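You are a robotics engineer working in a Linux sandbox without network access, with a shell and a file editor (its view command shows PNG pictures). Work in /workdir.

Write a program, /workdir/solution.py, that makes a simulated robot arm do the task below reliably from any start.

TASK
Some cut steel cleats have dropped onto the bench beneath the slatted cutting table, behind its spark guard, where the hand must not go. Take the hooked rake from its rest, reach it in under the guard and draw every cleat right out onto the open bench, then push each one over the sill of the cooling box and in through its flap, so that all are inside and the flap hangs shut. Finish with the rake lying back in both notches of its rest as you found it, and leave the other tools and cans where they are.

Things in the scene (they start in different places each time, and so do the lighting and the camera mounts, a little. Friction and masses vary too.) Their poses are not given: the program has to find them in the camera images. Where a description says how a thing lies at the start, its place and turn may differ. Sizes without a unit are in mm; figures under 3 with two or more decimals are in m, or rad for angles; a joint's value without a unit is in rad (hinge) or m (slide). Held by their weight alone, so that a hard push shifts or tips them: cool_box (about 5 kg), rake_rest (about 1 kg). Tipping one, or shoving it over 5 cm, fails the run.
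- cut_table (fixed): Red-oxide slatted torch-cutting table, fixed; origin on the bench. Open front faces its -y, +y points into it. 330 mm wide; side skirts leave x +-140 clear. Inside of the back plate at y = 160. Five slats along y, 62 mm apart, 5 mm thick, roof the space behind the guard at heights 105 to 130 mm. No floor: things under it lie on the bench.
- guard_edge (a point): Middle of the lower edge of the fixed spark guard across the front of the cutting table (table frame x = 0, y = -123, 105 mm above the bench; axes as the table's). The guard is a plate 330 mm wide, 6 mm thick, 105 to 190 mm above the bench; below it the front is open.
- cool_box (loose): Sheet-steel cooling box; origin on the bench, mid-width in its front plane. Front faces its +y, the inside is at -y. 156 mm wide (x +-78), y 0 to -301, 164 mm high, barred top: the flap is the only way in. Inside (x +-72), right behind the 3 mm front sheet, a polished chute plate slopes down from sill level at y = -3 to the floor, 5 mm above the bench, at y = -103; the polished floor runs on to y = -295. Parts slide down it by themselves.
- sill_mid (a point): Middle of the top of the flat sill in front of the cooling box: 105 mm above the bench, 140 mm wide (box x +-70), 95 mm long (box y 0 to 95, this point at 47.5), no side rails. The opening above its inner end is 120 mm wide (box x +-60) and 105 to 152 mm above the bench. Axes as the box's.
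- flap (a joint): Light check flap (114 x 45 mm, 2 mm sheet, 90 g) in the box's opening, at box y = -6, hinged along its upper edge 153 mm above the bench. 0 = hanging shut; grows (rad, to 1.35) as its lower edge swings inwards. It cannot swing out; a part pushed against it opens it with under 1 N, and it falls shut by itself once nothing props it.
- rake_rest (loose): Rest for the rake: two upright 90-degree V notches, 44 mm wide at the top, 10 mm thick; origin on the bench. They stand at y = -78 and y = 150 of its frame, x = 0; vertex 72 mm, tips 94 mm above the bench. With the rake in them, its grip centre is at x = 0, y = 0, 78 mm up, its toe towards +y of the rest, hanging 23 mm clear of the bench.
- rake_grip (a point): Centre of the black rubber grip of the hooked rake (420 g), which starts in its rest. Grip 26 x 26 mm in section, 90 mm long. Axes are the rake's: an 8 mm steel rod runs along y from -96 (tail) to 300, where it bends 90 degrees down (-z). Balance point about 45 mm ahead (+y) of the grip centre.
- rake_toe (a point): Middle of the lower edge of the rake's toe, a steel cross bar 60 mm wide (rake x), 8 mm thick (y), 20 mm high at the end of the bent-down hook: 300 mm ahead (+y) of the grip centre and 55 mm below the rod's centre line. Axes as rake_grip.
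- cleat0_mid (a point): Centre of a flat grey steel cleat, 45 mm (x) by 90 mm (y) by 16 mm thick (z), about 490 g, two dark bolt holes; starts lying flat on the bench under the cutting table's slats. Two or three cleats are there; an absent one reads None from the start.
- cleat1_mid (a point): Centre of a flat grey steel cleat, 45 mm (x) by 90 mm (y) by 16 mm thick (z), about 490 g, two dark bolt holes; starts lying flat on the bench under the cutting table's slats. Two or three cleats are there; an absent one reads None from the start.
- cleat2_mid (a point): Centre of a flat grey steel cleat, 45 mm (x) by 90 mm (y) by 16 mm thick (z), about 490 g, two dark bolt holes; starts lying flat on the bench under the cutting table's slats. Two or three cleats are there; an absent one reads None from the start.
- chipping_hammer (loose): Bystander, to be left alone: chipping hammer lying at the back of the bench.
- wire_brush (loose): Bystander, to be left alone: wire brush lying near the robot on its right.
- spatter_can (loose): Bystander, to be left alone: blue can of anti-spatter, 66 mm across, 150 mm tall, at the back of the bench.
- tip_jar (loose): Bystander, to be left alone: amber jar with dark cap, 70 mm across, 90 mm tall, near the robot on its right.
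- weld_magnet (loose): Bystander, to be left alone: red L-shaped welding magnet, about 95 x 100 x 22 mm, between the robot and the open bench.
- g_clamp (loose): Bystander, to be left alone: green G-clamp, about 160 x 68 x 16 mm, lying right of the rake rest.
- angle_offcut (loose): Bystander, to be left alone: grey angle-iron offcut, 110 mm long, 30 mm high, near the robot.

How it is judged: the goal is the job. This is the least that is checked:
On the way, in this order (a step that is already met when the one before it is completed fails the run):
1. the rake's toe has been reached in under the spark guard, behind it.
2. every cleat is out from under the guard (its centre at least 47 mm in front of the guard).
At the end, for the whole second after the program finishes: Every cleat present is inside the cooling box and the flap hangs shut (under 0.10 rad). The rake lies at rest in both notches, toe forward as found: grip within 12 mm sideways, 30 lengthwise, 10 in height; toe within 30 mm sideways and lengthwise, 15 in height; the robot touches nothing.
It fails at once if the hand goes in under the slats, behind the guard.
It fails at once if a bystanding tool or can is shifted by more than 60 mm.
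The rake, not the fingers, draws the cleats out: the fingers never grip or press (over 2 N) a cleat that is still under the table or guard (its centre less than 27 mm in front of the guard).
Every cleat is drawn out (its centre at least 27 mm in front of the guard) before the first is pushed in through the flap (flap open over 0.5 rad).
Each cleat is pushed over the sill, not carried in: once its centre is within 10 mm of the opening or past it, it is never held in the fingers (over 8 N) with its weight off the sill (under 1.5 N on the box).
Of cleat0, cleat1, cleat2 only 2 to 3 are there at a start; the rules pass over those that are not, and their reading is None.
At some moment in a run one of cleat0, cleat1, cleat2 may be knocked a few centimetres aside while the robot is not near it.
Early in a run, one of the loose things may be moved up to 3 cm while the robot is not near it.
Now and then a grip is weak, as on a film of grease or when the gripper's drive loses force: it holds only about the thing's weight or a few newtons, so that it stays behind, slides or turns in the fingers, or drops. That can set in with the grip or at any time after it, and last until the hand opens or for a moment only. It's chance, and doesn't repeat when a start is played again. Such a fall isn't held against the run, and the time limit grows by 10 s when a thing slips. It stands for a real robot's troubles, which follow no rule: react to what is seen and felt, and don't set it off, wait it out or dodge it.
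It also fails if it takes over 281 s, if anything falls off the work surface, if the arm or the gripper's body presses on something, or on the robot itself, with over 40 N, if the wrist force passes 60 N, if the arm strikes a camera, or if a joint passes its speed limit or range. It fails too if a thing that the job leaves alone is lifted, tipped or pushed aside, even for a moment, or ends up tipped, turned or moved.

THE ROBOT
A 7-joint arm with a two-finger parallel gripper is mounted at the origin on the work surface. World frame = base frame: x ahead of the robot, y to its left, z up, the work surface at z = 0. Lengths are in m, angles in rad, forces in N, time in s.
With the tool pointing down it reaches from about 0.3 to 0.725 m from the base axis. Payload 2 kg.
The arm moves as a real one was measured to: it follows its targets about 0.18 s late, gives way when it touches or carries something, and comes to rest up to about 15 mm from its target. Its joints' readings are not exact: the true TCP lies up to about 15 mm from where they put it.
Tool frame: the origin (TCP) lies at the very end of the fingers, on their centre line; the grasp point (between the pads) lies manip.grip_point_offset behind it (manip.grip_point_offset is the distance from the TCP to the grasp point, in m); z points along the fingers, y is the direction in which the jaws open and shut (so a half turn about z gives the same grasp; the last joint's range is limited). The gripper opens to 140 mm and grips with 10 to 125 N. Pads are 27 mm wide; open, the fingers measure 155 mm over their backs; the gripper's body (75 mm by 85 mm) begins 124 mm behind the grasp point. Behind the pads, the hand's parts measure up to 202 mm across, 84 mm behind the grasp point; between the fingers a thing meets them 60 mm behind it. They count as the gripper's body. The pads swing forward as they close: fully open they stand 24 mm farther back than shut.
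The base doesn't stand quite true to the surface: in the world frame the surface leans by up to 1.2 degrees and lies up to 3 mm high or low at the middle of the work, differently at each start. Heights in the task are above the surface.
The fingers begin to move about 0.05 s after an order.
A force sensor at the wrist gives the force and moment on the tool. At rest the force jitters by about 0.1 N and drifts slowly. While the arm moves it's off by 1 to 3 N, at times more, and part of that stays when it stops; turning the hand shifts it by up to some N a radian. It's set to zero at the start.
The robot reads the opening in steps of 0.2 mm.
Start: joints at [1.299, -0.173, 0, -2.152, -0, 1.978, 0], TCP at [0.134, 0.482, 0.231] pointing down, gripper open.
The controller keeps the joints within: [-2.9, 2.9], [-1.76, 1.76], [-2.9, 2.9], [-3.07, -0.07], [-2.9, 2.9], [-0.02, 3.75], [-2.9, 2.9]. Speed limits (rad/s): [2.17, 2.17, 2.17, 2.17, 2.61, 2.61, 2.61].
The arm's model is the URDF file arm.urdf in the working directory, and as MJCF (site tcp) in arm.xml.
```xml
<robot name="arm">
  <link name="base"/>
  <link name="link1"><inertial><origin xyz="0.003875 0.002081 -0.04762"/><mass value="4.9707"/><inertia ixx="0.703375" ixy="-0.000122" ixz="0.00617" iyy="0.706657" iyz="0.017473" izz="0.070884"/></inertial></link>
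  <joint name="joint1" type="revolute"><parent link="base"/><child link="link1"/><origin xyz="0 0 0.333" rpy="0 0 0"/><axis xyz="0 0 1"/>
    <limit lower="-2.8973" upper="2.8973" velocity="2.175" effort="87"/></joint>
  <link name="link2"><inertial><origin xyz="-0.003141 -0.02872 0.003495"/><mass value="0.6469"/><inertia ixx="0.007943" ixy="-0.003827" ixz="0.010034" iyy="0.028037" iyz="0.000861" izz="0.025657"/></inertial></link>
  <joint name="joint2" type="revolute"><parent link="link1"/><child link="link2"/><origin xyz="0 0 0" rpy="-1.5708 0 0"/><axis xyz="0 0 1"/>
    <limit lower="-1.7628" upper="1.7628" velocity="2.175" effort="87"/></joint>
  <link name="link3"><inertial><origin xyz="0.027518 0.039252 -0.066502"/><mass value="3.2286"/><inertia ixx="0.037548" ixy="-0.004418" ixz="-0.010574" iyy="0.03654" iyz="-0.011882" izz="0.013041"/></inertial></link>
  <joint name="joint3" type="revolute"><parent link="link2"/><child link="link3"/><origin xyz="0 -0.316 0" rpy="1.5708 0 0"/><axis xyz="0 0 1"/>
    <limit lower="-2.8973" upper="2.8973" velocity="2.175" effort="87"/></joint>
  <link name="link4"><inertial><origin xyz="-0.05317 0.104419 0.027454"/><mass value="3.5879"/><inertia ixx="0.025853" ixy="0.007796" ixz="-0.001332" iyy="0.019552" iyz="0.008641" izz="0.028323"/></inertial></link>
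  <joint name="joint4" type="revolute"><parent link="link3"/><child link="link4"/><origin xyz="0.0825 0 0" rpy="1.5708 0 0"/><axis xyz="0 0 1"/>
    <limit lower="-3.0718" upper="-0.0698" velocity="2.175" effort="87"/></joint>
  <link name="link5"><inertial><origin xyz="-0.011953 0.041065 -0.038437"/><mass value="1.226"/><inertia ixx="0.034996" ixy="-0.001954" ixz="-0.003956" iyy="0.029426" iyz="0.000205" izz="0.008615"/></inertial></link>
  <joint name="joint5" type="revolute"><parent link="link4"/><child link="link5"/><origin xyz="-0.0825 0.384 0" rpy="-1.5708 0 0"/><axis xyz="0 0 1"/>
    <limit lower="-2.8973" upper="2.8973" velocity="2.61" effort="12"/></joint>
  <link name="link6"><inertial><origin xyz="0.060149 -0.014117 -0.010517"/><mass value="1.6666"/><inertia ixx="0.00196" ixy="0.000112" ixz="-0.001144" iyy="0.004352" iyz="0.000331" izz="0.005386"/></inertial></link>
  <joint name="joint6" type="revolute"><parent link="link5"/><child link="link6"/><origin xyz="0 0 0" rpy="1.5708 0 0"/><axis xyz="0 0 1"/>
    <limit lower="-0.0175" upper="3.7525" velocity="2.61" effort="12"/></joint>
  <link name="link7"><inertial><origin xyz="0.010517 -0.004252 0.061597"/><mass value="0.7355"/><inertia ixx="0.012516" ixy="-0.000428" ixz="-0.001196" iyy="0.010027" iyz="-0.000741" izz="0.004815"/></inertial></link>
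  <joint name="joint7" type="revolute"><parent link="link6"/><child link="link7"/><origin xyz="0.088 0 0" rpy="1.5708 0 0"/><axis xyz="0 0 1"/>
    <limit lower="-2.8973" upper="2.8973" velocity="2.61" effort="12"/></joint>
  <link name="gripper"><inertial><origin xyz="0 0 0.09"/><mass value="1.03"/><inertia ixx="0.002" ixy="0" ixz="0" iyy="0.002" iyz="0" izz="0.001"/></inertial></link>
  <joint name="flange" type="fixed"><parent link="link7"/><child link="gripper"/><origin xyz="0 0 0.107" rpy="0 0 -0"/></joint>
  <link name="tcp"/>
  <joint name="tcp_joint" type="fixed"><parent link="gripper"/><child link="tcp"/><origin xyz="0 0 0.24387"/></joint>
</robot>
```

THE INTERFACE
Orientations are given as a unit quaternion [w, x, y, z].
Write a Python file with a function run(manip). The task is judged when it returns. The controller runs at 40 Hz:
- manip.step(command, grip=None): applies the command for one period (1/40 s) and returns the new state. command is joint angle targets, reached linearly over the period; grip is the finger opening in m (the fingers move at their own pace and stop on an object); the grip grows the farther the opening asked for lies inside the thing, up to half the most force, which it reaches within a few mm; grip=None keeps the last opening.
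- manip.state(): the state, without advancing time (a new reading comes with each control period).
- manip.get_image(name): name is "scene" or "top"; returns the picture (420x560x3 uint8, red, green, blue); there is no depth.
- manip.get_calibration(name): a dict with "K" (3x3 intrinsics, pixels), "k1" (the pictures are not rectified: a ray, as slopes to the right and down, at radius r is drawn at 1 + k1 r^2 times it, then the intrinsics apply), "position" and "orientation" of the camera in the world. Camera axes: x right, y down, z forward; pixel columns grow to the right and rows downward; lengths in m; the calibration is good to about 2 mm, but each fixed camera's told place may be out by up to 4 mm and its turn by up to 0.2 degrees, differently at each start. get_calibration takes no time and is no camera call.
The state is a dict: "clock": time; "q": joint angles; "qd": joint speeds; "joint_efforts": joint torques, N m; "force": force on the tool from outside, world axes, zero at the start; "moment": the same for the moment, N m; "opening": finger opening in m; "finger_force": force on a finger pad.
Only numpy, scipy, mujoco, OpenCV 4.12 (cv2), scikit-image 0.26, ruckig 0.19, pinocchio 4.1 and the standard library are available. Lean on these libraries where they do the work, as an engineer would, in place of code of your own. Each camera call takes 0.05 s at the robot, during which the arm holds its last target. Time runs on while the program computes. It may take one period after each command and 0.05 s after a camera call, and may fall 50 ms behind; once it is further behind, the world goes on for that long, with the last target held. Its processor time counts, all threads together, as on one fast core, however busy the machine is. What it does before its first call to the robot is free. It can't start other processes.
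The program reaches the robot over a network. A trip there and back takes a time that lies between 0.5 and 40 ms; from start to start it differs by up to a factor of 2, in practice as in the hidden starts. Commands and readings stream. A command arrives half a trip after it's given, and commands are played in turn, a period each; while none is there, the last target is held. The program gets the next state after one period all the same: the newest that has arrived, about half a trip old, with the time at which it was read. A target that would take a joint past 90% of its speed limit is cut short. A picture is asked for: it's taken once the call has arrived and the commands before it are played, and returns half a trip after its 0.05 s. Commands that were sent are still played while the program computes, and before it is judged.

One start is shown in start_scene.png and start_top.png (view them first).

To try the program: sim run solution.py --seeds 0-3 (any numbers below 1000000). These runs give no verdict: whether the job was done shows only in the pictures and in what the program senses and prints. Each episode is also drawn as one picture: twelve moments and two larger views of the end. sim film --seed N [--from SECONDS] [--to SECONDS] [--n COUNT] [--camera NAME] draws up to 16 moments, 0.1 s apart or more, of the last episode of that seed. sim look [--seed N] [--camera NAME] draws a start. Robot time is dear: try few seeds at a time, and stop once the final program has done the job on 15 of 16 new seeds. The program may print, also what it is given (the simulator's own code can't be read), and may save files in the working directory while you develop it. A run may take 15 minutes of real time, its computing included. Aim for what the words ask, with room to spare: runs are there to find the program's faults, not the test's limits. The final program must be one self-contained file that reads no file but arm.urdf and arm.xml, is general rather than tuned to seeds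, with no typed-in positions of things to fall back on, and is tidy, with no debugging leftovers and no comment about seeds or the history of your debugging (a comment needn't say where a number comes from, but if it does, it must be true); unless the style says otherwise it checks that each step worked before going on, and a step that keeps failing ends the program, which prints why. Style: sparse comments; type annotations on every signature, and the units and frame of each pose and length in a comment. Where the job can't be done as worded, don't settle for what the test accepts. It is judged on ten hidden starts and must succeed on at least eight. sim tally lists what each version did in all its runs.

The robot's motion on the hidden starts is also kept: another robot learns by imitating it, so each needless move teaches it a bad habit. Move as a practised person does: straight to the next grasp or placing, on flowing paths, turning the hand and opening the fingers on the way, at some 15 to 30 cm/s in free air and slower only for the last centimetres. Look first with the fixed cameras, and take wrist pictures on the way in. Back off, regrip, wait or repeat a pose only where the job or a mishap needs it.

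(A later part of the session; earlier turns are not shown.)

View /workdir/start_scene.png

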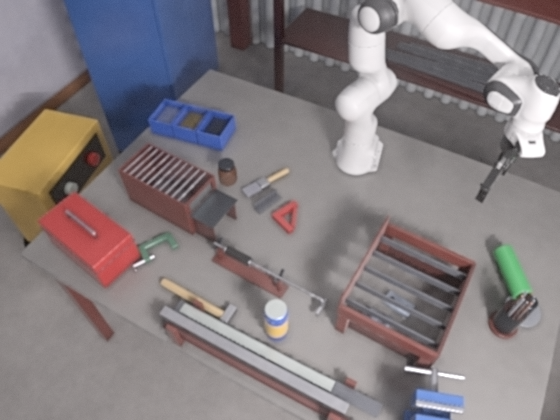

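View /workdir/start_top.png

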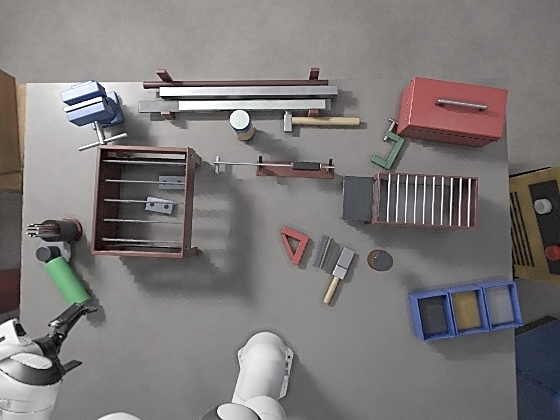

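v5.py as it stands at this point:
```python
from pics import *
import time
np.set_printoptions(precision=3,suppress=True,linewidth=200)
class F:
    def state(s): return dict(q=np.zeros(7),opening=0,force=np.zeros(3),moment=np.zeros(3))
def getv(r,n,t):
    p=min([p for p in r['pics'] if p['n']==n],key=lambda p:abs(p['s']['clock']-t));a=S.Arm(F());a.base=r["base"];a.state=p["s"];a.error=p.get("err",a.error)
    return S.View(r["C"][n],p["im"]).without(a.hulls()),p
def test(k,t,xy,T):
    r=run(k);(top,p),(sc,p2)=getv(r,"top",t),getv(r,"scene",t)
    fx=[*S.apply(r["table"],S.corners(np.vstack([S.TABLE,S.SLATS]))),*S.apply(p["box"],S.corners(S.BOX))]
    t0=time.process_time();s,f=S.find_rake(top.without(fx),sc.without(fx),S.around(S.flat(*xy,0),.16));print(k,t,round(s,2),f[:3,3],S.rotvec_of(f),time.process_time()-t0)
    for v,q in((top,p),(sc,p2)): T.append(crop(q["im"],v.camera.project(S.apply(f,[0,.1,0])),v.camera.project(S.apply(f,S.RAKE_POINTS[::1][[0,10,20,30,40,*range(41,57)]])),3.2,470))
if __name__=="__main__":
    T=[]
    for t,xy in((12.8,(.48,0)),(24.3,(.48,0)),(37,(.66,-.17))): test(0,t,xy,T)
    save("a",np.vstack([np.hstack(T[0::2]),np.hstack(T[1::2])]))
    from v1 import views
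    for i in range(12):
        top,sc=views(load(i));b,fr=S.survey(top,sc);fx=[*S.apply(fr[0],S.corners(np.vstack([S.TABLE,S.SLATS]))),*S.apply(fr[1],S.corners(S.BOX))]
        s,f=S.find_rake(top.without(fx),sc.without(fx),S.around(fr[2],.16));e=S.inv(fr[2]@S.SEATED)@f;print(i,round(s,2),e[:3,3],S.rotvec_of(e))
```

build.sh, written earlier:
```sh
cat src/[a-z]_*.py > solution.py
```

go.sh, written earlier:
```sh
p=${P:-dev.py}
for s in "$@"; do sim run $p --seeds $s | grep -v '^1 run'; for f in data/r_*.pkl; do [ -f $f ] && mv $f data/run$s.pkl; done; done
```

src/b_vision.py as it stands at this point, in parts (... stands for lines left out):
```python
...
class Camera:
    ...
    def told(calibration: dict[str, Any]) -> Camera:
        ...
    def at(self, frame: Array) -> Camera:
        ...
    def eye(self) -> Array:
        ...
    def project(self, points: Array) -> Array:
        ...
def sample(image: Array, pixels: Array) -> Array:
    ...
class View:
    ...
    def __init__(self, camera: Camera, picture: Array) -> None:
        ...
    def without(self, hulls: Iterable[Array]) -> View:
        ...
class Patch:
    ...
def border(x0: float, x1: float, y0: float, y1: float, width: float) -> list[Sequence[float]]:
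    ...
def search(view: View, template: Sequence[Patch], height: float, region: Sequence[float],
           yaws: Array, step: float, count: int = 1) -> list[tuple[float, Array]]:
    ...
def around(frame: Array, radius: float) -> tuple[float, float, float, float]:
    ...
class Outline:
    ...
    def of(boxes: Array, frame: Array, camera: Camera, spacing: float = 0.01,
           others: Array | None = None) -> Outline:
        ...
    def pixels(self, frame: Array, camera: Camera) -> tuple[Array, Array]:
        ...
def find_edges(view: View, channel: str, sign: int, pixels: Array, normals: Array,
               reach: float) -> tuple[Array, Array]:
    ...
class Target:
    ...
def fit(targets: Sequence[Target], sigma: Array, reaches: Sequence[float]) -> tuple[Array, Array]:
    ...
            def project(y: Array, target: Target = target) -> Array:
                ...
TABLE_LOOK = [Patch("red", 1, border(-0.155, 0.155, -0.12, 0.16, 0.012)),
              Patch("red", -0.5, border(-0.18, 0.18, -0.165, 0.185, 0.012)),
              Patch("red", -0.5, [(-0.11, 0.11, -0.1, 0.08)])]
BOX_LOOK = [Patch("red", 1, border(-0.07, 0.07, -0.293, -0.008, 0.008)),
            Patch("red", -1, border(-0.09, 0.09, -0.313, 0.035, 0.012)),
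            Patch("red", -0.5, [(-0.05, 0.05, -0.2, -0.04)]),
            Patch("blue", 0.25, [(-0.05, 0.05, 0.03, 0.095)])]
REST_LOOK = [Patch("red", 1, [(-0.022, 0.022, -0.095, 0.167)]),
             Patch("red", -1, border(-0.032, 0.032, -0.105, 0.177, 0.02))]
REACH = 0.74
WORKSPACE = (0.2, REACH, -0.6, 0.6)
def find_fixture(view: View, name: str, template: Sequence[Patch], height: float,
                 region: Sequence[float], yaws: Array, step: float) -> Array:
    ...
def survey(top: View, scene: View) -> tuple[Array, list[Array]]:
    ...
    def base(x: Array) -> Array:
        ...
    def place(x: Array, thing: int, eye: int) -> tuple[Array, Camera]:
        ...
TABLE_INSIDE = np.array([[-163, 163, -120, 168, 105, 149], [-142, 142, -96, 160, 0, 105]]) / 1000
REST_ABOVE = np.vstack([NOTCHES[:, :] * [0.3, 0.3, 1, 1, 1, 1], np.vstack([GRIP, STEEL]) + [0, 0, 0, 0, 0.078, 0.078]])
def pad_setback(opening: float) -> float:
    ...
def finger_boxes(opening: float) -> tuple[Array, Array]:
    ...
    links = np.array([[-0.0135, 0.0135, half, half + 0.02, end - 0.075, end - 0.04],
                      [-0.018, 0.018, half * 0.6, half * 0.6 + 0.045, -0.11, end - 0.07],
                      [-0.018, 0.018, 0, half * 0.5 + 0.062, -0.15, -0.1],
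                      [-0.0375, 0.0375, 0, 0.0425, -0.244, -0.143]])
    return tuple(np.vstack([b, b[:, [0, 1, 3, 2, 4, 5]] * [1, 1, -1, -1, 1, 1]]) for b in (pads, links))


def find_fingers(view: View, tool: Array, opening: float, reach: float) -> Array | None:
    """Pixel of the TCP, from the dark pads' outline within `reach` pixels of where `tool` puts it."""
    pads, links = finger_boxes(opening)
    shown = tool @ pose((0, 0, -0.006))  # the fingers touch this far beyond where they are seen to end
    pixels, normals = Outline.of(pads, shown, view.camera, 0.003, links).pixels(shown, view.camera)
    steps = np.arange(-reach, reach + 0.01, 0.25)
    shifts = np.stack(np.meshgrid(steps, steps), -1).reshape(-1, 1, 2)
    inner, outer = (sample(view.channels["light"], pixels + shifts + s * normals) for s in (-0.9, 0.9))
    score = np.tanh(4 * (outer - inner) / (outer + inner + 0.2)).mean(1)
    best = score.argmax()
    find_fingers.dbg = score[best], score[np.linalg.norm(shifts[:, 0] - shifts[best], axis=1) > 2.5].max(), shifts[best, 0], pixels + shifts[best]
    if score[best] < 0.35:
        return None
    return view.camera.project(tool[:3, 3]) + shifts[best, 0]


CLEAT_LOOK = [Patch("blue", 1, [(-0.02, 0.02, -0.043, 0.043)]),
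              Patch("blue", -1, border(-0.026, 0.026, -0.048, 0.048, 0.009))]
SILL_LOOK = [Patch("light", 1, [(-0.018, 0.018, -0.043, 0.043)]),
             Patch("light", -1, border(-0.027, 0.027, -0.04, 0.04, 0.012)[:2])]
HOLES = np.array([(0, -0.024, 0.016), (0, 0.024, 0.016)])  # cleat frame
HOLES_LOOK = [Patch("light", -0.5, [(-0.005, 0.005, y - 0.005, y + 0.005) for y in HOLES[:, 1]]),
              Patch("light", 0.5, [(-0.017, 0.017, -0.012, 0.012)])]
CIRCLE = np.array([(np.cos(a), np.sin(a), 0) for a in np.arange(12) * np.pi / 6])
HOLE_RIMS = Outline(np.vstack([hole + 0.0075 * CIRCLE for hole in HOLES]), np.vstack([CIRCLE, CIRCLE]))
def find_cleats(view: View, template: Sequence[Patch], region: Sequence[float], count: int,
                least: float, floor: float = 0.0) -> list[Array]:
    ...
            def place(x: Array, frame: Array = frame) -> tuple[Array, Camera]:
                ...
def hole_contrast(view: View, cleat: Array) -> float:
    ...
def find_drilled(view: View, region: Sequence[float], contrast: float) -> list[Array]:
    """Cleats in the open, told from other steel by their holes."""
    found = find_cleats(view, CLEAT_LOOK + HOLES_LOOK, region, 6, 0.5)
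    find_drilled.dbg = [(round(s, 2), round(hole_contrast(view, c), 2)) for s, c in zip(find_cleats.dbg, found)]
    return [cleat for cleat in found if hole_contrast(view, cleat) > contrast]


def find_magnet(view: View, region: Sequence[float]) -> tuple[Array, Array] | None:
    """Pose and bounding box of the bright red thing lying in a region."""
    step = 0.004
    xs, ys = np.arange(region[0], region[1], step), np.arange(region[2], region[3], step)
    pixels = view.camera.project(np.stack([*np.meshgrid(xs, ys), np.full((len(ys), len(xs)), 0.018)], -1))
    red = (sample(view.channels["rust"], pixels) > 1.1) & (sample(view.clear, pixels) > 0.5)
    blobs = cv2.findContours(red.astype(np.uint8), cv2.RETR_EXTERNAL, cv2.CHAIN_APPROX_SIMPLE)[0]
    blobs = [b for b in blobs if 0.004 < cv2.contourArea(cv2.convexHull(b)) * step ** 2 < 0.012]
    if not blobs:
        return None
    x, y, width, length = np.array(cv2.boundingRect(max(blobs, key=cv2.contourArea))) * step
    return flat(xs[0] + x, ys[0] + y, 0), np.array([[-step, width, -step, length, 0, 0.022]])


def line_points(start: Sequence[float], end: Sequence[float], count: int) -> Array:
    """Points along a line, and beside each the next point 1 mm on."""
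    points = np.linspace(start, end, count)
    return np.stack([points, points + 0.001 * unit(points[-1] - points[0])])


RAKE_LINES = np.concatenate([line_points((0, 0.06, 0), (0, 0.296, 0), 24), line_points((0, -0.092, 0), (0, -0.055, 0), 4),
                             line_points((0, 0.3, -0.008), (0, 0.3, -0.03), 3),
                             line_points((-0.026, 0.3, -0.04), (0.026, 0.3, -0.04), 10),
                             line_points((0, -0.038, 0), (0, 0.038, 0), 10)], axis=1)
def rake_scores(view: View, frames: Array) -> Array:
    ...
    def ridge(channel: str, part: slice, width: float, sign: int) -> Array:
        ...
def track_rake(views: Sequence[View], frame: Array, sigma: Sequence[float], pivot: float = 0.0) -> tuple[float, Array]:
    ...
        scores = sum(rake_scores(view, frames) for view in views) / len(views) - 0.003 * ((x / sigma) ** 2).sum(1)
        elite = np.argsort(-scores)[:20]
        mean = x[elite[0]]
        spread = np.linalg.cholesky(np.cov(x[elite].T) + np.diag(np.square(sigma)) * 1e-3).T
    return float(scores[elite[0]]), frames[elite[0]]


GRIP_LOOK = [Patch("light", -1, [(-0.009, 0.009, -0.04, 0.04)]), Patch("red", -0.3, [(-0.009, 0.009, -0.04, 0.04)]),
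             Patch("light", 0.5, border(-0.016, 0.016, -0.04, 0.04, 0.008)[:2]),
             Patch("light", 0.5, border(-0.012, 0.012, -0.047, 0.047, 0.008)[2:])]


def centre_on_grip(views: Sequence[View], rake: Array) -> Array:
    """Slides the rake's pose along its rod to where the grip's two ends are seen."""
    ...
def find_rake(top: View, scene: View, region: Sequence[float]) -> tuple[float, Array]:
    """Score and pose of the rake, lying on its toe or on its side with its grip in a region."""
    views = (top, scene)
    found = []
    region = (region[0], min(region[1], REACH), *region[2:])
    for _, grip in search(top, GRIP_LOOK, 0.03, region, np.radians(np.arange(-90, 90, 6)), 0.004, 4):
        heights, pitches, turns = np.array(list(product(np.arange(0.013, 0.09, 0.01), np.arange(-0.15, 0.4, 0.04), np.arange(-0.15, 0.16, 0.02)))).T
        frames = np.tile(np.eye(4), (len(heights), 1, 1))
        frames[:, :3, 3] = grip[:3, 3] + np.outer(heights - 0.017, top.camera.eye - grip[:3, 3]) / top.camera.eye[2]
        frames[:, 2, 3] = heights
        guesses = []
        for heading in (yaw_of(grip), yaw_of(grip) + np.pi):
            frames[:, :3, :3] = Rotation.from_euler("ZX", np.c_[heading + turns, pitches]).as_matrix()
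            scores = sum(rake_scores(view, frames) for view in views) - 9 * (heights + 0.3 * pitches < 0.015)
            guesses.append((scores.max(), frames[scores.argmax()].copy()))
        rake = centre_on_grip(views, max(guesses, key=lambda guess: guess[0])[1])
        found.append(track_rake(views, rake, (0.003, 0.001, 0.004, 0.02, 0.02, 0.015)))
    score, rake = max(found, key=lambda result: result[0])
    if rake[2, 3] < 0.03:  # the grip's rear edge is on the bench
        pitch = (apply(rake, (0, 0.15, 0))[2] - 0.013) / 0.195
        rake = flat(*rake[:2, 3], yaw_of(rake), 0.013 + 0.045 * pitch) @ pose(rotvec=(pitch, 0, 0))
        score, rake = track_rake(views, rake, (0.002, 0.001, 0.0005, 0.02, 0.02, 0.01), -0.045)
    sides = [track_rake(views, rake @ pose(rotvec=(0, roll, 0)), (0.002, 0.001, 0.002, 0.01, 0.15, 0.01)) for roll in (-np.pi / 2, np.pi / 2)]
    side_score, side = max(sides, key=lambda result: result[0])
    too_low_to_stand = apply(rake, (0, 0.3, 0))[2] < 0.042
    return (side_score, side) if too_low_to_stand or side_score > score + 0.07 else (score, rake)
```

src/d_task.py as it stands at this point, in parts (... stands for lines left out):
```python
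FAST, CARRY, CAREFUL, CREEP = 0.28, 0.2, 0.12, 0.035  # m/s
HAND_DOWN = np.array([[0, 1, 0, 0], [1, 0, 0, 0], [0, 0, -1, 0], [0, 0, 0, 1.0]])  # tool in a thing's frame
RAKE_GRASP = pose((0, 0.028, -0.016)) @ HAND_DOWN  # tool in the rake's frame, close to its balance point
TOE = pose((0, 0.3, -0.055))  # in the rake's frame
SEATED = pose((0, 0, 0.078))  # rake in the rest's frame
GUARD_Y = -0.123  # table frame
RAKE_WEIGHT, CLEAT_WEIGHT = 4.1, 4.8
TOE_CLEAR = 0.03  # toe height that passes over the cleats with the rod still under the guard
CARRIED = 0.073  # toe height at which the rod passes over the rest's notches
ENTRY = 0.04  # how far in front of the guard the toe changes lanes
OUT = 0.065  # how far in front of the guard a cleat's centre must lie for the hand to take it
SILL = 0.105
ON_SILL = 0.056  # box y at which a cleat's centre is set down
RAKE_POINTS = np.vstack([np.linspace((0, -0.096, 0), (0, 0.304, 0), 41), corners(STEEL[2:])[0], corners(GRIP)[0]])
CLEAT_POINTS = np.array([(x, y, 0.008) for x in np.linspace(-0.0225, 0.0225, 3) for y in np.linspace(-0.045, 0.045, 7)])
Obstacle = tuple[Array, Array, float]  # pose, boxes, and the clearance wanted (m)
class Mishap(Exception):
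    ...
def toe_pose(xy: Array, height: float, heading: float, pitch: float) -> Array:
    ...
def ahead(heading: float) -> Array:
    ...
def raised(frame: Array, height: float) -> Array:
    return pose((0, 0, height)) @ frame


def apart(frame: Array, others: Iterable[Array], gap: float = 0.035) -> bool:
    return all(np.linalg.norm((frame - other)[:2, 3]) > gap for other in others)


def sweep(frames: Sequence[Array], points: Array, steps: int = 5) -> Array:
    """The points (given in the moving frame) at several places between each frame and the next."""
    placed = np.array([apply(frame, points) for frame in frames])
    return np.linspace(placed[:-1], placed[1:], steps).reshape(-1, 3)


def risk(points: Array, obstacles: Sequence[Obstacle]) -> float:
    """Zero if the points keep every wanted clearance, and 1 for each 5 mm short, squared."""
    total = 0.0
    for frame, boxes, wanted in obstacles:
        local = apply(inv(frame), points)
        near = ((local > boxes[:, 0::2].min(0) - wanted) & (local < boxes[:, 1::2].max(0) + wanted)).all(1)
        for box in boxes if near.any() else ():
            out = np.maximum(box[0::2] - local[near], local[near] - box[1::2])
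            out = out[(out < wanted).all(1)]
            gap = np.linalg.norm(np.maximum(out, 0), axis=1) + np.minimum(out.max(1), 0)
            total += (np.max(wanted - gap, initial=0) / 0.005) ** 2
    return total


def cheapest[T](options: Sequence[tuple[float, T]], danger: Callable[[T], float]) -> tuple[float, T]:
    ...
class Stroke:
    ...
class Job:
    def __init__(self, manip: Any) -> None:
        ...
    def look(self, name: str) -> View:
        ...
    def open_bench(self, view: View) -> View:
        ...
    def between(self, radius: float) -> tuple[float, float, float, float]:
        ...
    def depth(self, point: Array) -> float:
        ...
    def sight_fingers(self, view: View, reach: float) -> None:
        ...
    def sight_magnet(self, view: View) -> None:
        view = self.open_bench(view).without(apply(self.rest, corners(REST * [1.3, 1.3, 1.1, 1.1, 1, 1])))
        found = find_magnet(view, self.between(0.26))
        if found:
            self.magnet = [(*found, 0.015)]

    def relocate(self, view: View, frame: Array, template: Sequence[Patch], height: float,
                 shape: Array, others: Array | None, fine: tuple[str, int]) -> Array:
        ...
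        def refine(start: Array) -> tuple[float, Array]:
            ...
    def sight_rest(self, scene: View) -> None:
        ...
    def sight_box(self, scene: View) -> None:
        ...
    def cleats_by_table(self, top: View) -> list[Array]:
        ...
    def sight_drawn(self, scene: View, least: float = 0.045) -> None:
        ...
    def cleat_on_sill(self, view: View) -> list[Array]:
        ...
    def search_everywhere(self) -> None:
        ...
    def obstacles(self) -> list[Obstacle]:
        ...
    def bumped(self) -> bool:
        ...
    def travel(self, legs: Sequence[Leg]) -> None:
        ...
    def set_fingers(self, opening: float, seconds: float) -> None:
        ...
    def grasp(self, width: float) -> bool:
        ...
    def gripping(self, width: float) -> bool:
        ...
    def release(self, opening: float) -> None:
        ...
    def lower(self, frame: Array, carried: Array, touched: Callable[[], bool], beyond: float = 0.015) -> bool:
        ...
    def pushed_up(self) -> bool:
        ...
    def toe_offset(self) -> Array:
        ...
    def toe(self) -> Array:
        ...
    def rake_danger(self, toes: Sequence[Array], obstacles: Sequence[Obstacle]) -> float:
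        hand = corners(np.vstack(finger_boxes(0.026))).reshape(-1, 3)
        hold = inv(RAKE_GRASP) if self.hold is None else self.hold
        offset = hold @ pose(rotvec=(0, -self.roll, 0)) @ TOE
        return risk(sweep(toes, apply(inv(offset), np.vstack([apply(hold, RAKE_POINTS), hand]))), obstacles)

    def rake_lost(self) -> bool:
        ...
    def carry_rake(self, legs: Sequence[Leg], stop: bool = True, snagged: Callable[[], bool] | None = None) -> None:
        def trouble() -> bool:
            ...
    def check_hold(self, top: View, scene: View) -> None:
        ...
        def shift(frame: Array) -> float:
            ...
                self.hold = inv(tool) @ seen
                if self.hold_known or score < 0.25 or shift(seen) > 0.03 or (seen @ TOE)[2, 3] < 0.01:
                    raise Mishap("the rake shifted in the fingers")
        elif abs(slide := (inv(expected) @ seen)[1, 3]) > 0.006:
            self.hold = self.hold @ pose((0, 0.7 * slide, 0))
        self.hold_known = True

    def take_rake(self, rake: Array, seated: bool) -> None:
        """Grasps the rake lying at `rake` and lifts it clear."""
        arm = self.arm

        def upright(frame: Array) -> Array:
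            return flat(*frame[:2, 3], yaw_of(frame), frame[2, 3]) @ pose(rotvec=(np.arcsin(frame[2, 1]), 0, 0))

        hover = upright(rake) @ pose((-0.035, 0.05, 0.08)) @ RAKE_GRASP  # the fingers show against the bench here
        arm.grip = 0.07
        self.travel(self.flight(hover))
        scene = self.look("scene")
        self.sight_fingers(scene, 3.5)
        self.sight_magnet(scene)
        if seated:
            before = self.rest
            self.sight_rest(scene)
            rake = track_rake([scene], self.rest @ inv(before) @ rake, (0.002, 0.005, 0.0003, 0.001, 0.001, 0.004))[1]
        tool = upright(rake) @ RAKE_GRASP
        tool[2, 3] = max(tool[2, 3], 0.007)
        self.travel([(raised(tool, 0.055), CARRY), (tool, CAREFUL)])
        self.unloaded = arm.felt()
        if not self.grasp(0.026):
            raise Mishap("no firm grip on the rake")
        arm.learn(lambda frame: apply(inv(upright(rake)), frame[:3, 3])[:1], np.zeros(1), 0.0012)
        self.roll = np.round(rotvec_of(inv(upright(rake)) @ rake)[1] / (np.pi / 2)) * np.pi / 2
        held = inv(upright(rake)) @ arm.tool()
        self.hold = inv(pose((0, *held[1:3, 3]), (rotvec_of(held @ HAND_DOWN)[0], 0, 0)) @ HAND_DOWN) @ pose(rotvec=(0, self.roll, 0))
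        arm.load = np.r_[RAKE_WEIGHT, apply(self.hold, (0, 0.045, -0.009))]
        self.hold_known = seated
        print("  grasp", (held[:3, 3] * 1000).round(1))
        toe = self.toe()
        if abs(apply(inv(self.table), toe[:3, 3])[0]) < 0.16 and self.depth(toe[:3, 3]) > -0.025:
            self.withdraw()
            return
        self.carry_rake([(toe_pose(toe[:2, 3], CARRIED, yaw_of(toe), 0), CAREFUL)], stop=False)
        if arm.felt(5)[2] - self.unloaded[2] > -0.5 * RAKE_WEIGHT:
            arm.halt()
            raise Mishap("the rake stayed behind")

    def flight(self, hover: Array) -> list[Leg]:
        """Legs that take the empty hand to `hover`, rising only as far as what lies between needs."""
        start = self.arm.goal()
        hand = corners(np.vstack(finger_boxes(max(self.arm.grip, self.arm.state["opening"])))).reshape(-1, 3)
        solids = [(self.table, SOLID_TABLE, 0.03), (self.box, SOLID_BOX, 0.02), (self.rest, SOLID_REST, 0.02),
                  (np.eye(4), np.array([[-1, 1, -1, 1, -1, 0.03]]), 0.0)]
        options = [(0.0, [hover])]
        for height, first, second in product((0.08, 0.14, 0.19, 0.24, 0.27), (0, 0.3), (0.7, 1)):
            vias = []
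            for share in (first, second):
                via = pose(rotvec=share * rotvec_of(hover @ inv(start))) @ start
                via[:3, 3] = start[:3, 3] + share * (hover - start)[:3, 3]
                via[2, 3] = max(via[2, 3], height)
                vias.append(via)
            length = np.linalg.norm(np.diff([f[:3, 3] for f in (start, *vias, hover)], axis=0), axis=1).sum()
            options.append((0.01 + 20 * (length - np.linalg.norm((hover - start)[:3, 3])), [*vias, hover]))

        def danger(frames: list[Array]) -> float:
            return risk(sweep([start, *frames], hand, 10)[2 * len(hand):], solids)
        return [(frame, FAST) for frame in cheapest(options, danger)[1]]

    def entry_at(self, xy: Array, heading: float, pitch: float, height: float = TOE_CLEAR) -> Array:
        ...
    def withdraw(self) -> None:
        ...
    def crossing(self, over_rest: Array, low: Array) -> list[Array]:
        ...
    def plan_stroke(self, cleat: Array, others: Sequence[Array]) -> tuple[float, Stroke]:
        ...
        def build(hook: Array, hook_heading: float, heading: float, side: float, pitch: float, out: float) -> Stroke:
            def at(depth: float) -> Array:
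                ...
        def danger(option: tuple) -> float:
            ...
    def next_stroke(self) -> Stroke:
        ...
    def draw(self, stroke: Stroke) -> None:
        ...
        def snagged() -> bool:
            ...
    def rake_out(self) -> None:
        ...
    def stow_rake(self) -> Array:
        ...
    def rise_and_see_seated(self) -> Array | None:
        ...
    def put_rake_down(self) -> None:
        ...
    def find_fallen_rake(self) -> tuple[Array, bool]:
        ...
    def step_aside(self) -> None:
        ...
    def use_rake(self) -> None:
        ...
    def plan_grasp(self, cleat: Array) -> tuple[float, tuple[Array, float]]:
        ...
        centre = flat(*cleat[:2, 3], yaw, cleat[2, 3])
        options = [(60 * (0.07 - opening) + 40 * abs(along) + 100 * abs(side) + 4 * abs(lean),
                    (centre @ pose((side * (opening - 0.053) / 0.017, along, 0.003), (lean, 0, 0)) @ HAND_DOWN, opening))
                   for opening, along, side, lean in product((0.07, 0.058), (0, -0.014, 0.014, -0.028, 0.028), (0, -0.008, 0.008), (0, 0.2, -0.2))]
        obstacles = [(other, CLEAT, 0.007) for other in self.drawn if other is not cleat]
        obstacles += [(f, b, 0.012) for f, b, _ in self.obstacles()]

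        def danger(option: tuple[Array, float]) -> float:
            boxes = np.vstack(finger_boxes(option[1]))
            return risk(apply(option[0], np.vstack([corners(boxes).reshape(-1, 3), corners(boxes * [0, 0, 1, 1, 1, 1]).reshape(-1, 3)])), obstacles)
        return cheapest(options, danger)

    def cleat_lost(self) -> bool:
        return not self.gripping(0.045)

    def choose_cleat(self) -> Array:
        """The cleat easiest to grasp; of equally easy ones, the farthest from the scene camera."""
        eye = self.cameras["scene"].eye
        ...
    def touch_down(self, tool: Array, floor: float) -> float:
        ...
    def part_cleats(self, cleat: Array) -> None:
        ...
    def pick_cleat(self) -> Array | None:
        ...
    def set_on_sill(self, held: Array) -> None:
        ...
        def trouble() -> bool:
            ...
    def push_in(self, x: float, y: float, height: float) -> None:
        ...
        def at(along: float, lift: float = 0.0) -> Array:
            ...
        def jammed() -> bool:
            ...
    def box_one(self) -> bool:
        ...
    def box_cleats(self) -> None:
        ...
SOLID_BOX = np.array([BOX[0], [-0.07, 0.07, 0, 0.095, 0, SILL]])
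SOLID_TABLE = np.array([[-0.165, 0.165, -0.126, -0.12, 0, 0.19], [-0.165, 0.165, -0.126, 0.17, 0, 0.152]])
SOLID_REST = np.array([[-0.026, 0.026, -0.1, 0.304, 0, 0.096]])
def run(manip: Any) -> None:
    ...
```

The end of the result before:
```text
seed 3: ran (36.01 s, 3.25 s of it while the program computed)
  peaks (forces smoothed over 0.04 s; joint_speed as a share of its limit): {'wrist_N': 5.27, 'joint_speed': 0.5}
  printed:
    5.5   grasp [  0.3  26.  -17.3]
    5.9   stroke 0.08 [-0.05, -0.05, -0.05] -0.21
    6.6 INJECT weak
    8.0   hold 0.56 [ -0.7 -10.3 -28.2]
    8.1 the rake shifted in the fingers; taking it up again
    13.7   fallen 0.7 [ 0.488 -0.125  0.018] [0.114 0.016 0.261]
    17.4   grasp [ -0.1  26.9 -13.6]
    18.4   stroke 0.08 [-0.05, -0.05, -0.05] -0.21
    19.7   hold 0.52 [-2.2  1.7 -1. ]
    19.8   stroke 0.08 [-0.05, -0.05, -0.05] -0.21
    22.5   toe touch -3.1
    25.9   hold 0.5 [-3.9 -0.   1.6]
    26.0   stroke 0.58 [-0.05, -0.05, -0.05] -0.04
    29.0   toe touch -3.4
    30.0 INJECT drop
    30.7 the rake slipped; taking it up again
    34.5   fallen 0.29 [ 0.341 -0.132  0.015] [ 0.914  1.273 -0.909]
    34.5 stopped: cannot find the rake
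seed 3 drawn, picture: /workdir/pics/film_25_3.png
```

```bash
cd /workdir; python -c "
from v5 import *
T=[];test(3,33.5,(.37,-.05),T);r=run(3)
for n in ('top','scene'): T.append(crop(getv(r,n,33.5)[1]['im'],r['C'][n].project(np.array([.37,0,0])),[],3.2,470))
save('a',np.hstack(T))"; python plot.py 3 5 34 b
```

View /workdir/pics/a.png

View /workdir/pics/b.png

```text
3 33.5 0.36 [ 0.36  -0.208  0.034] [ 0.18  -0.194 -1.55 ] 0.879948111
```

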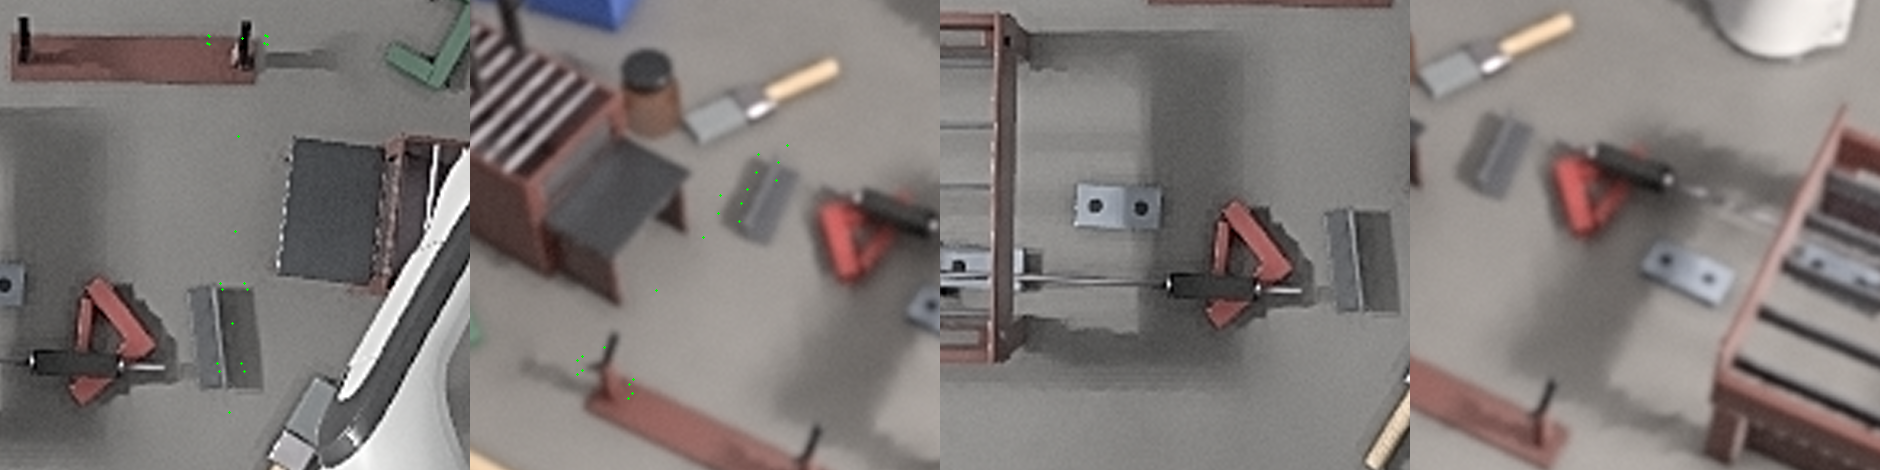

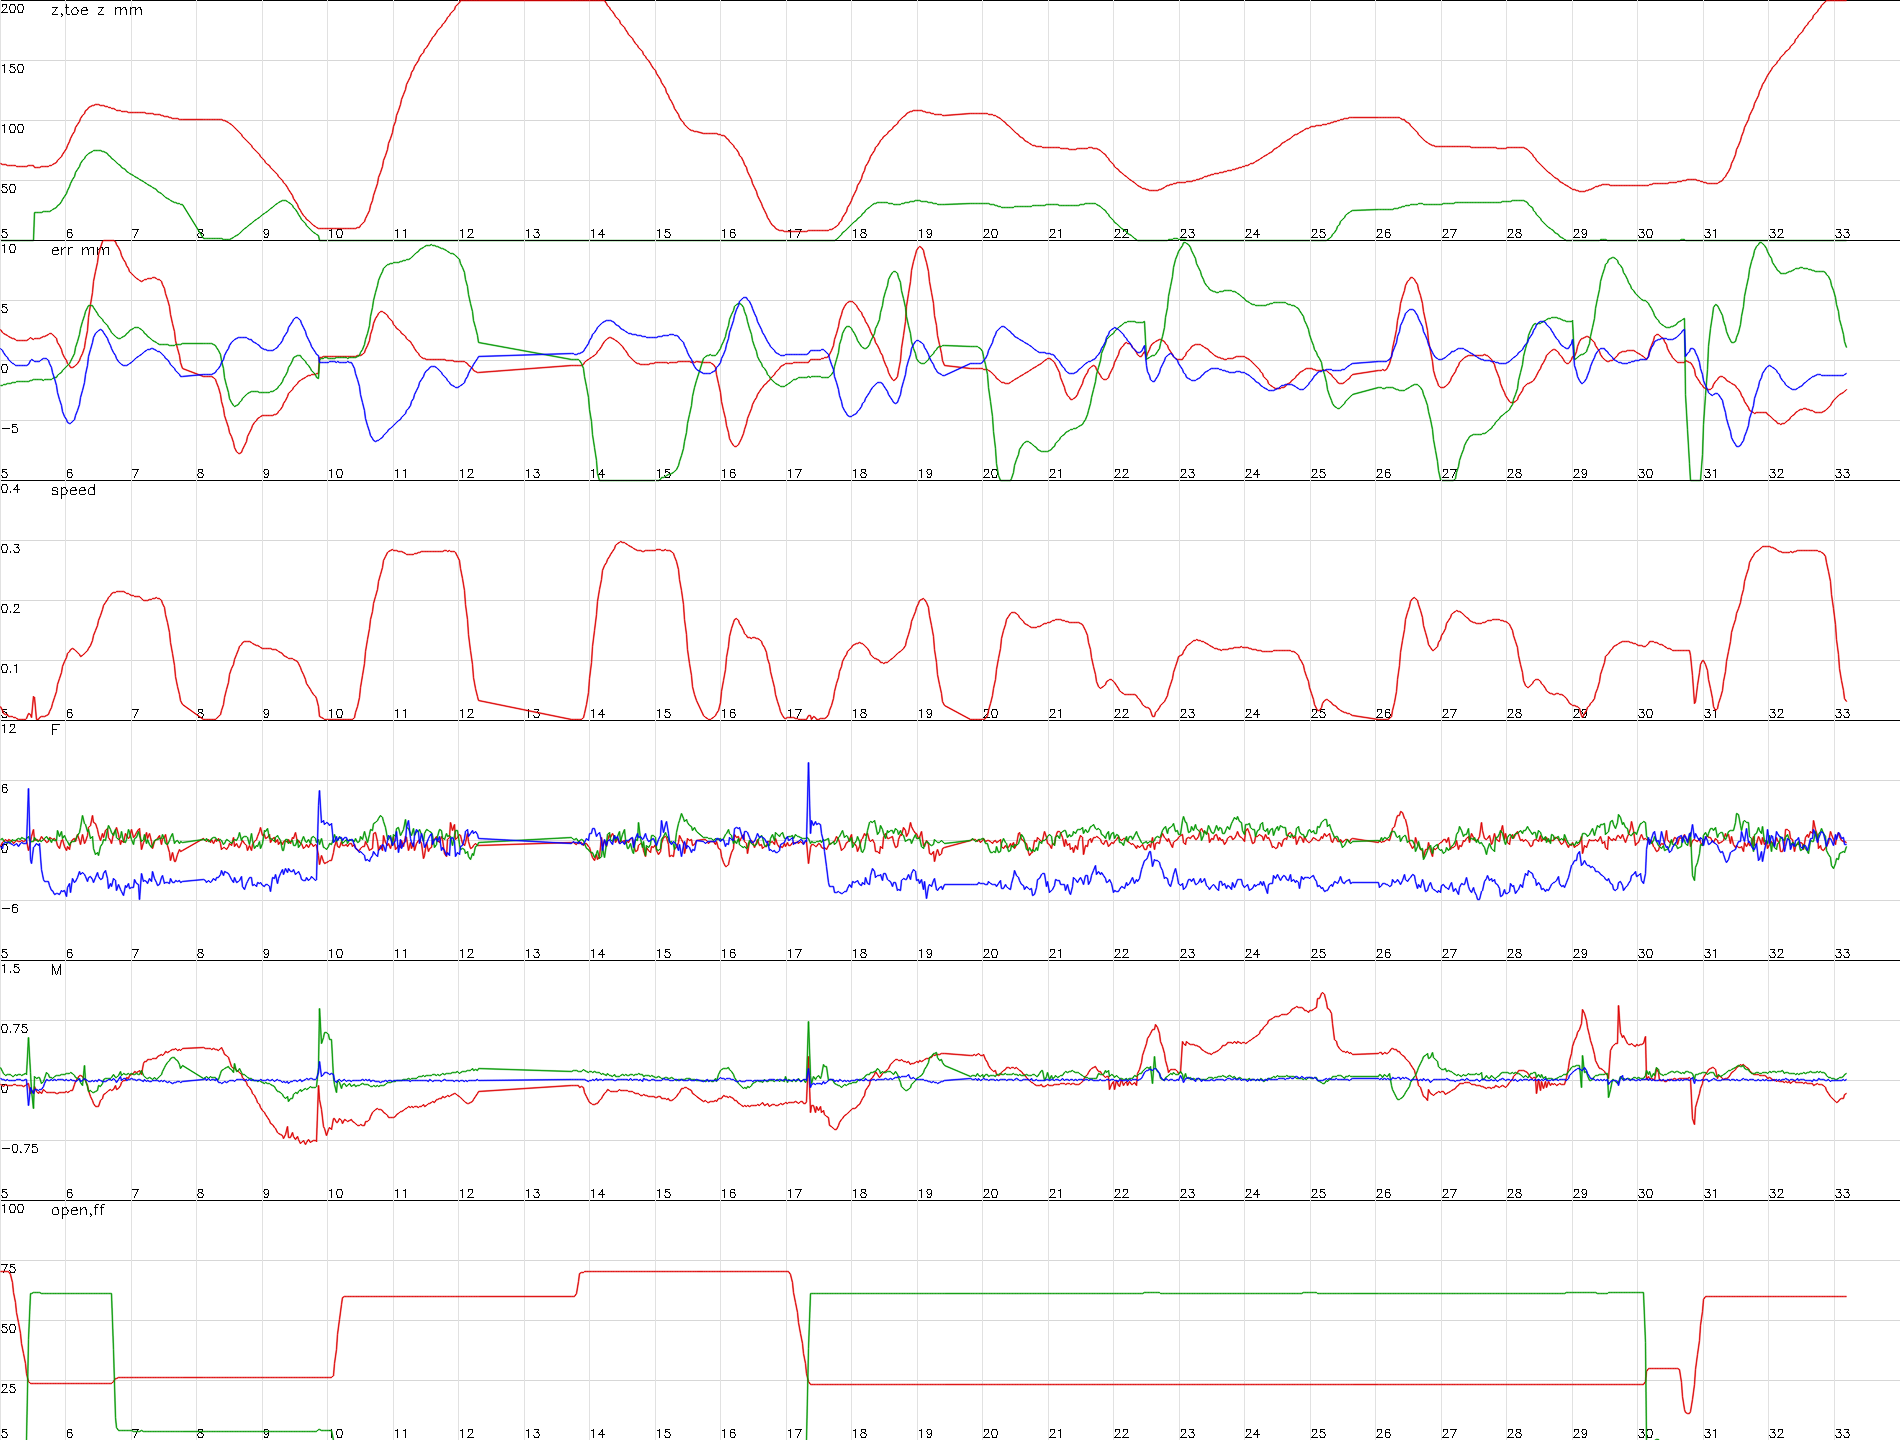

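```bash
cd /workdir; python - <<'E'
s=open("src/b_vision.py").read()
s=s.replace('''GRIP_LOOK = [Patch("light", -1, [(-0.009, 0.009, -0.04, 0.04)]), Patch("red", -0.3,''','''GRIP_LOOK = [Patch("light", -2, [(-0.009, 0.009, -0.04, 0.04)]), Patch("red", -0.15,''')
a=s.index("    for _, grip in search(top, GRIP_LOOK");b=s.index("        rake = centre_on_grip")
s=s[:a]+'''
    def best_of(grip: Array, seen_in: Sequence[View], heights: Array, pitches: Array, turns: Array) -> tuple[float, Array]:
        height, pitch, turn = np.array(list(product(heights, pitches, turns))).T
        frames = np.tile(np.eye(4), (len(height), 1, 1))
        frames[:, :3, 3] = grip[:3, 3] + np.outer(height - 0.017, top.camera.eye - grip[:3, 3]) / top.camera.eye[2]
        frames[:, 2, 3] = height
        frames[:, :3, :3] = Rotation.from_euler("ZX", np.c_[yaw_of(grip) + turn, pitch]).as_matrix()
        scores = sum(rake_scores(view, frames) for view in seen_in) - 9 * (height + 0.3 * pitch < 0.015)
        return float(scores.max()), frames[scores.argmax()]

    grips = [grip @ flat(0, 0, turn) for turn, (_, grip)
             in product((0, np.pi), search(top, GRIP_LOOK, 0.03, region, np.radians(np.arange(-90, 90, 6)), 0.004, 8))]
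    grips.sort(key=lambda grip: -best_of(grip, [top], [0.03], [0.08], np.arange(-0.2, 0.2, 0.008))[0])
    for grip in grips[:3]:
        guess = best_of(grip, views, np.arange(0.013, 0.09, 0.01), np.arange(-0.15, 0.4, 0.04), np.arange(-0.16, 0.16, 0.016))[1]
'''+s[b:]
s=s.replace("centre_on_grip(views, max(guesses, key=lambda guess: guess[0])[1])","centre_on_grip(views, guess)")
a=s.index("    x, y, width, length = np");b=s.index("def line_points")
s=s[:a]+'''    shape = cv2.fillConvexPoly(np.zeros(red.shape, np.uint8), cv2.convexHull(max(blobs, key=cv2.contourArea)), 1)
    strips = [(xs[i], xs[i] + 5 * step, *ys[shape[:, i:i + 6].any(1)][[0, -1]], 0, 0.022)
              for i in np.flatnonzero(shape.any(0))[::5]]
    return np.array(strips)


'''+s[b:]
s=s.replace('''-> tuple[Array, Array] | None:
    """Pose and bounding box of the bright''','''-> Array | None:
    """Boxes that cover the bright''')
open("src/b_vision.py","w").write(s)
s=open("src/d_task.py").read()
s=s.replace('''        if found:
            self.magnet = [(*found, 0.015)]''','''        if found is not None:
            self.magnet = [(np.eye(4), found, 0.015)]''')
s=s.replace('''        for box in boxes if''','''        short = 0.0
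        for box in boxes if''').replace('''            total += (np.max(wanted - gap, initial=0) / 0.005) ** 2
''','''            short = np.max(wanted - gap, initial=short)
        total += (short / 0.005) ** 2
''')
s=s.replace('''        hover = upright(rake) @ pose((-0.035, 0.05, 0.08)) @ RAKE_GRASP  # the fingers show against the bench here
        arm.grip = 0.07
''','''        grasp, arm.grip = (RAKE_GRASP, 0.07) if seated else self.plan_regrasp(upright(rake))
        hover = upright(rake) @ pose((-0.035, 0.05, 0.08)) @ RAKE_GRASP  # the fingers show against the bench here
''').replace('''        tool = upright(rake) @ RAKE_GRASP
        tool[2, 3] = max(tool[2, 3], 0.007)
''','''        tool = upright(rake) @ grasp
        tool[2, 3] = max(tool[2, 3], 0.005)
''').replace('''        self.sight_magnet(scene)
        if seated:
''','''        if seated:
            self.sight_magnet(scene)
''')
s=s.replace('''    def take_rake(''','''    def plan_regrasp(self, rake: Array) -> tuple[Array, float]:
        """Tool pose in the rake's frame, and opening, that keep the fingers off what the rake lies among."""
        options = [(30 * (0.028 - along) + 20 * (0.065 - opening), (pose((0, along, -0.011)) @ HAND_DOWN, opening))
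                   for along, opening in product((0.028, 0.0, -0.025), (0.065, 0.045))]
        obstacles = [(f, b, 0.006) for f, b, _ in self.obstacles()] + [(cleat, CLEAT, 0.006) for cleat in self.drawn]
        return cheapest(options, lambda option: risk(apply(rake @ option[0], hand_points(option[1])), obstacles))[1]

    def take_rake(''')
s=s.replace('''def sweep(''','''def hand_points(opening: float) -> Array:
    """Points on the hand's surface, tool frame."""
    boxes = np.vstack(finger_boxes(opening))
    return np.vstack([corners(boxes), corners(boxes[:2] * [0, 0, 1, 1, 1, 1])]).reshape(-1, 3)


def sweep(''')
s=s.replace("hand = corners(np.vstack(finger_boxes(0.026))).reshape(-1, 3)","hand = hand_points(0.026)").replace('''hand = corners(np.vstack(finger_boxes(max(self.arm.grip, self.arm.state["opening"])))).reshape(-1, 3)''','''hand = hand_points(max(self.arm.grip, self.arm.state["opening"]))''')
a=s.index("\n        def danger(option: tuple[Array, float])");b=s.index("    def cleat_lost")
s=s[:a]+"        return cheapest(options, lambda option: risk(apply(option[0], hand_points(option[1])), obstacles))\n\n"+s[b:]
open("src/d_task.py","w").write(s)
E
sh build.sh; python -c "
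from v5 import *
T=[];test(3,33.5,(.37,-.05),T);test(3,12.5,(.45,-.15),T)
for t,xy in((12.8,(.48,0)),): pass
save('a',np.hstack(T))"; python v5.py | tail -12 | cut -c1-60; P=fa.py sh go.sh 3
```

```text
3 33.5 0.52 [ 0.32  -0.043  0.015] [ 0.023 -1.622 -0.032] 0.6303437489999999
3 12.5 0.7 [ 0.488 -0.125  0.018] [0.113 0.008 0.261] 0.6179531100000002
0 0.85 [ 0. -0. -0.] [ 0.   -0.01  0.01]
1 0.89 [ 0. -0. -0.] [ 0.01 -0.01 -0.01]
2 0.85 [0. 0. 0.] [-0.01  0.   -0.  ]
3 0.8 [ 0. -0.  0.] [0.01 0.   0.  ]
4 0.84 [ 0. -0.  0.] [-0.01 -0.    0.01]
5 0.84 [ 0. -0.  0.] [ 0.03 -0.01 -0.  ]
6 0.83 [-0. -0. -0.] [ 0.01 -0.    0.  ]
7 0.73 [ 0. -0.  0.] [ 0.   -0.    0.01]
8 0.87 [ 0. -0.  0.] [-0.01  0.    0.  ]
9 0.8 [ 0. -0. -0.] [ 0.03 -0.   -0.  ]
10 0.85 [ 0. -0. -0.] [0.01 0.02 0.  ]
11 0.87 [ 0. -0.  0.] [ 0.01 -0.   -0.01]
seed 3: ran (59.94 s, 4.92 s of it while the program computed)
  peaks (forces smoothed over 0.04 s; joint_speed as a share of its limit): {'wrist_N': 24.76, 'joint_speed': 0.55}
  printed:
    5.5   grasp [  0.3  26.  -17.3]
    5.9   stroke 0.08 [-0.05, -0.05, -0.05] -0.21
    6.6 INJECT weak
    8.0   hold 0.56 [ -0.7 -10.3 -28.2]
    8.1 the rake shifted in the fingers; taking it up again
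    13.3   fallen 0.7 [ 0.488 -0.125  0.018] [0.111 0.01  0.26 ]
    17.0   grasp [-0.1 26.7 -9.9]
    18.0   stroke 0.08 [-0.05, -0.05, -0.05] -0.21
    19.2   hold 0.53 [-2.2  0.1 -2.4]
    19.4   stroke 0.08 [-0.05, -0.05, -0.05] -0.21
    22.0   toe touch 0.6
    25.4   hold 0.49 [0.  2.  1.9]
    25.5   stroke 0.57 [-0.05, -0.05, -0.05] -0.04
    28.4   toe touch 0.9
    29.5 INJECT drop
    30.2 the rake slipped; taking it up again
    33.5   fallen 0.36 [ 0.36  -0.208  0.033] [ 0.177 -0.203 -1.55 ]
    39.2 no firm grip on the rake; taking it up again
    42.8   fallen 0.37 [ 0.363 -0.114  0.041] [ 0.108 -0.087 -1.119]
    48.6 no firm grip on the rake; taking it up again
    52.0   fallen 0.39 [ 0.359 -0.224  0.016] [ 1.208  1.061 -1.246]
    55.1 the hand ran into something; taking it up again
    58.4   fallen 0.34 [ 0.362 -0.209  0.041] [ 0.184 -0.169 -1.528]
    58.4 stopped: cannot find the rake
seed 3 drawn, picture: /workdir/pics/film_26_3.png
```

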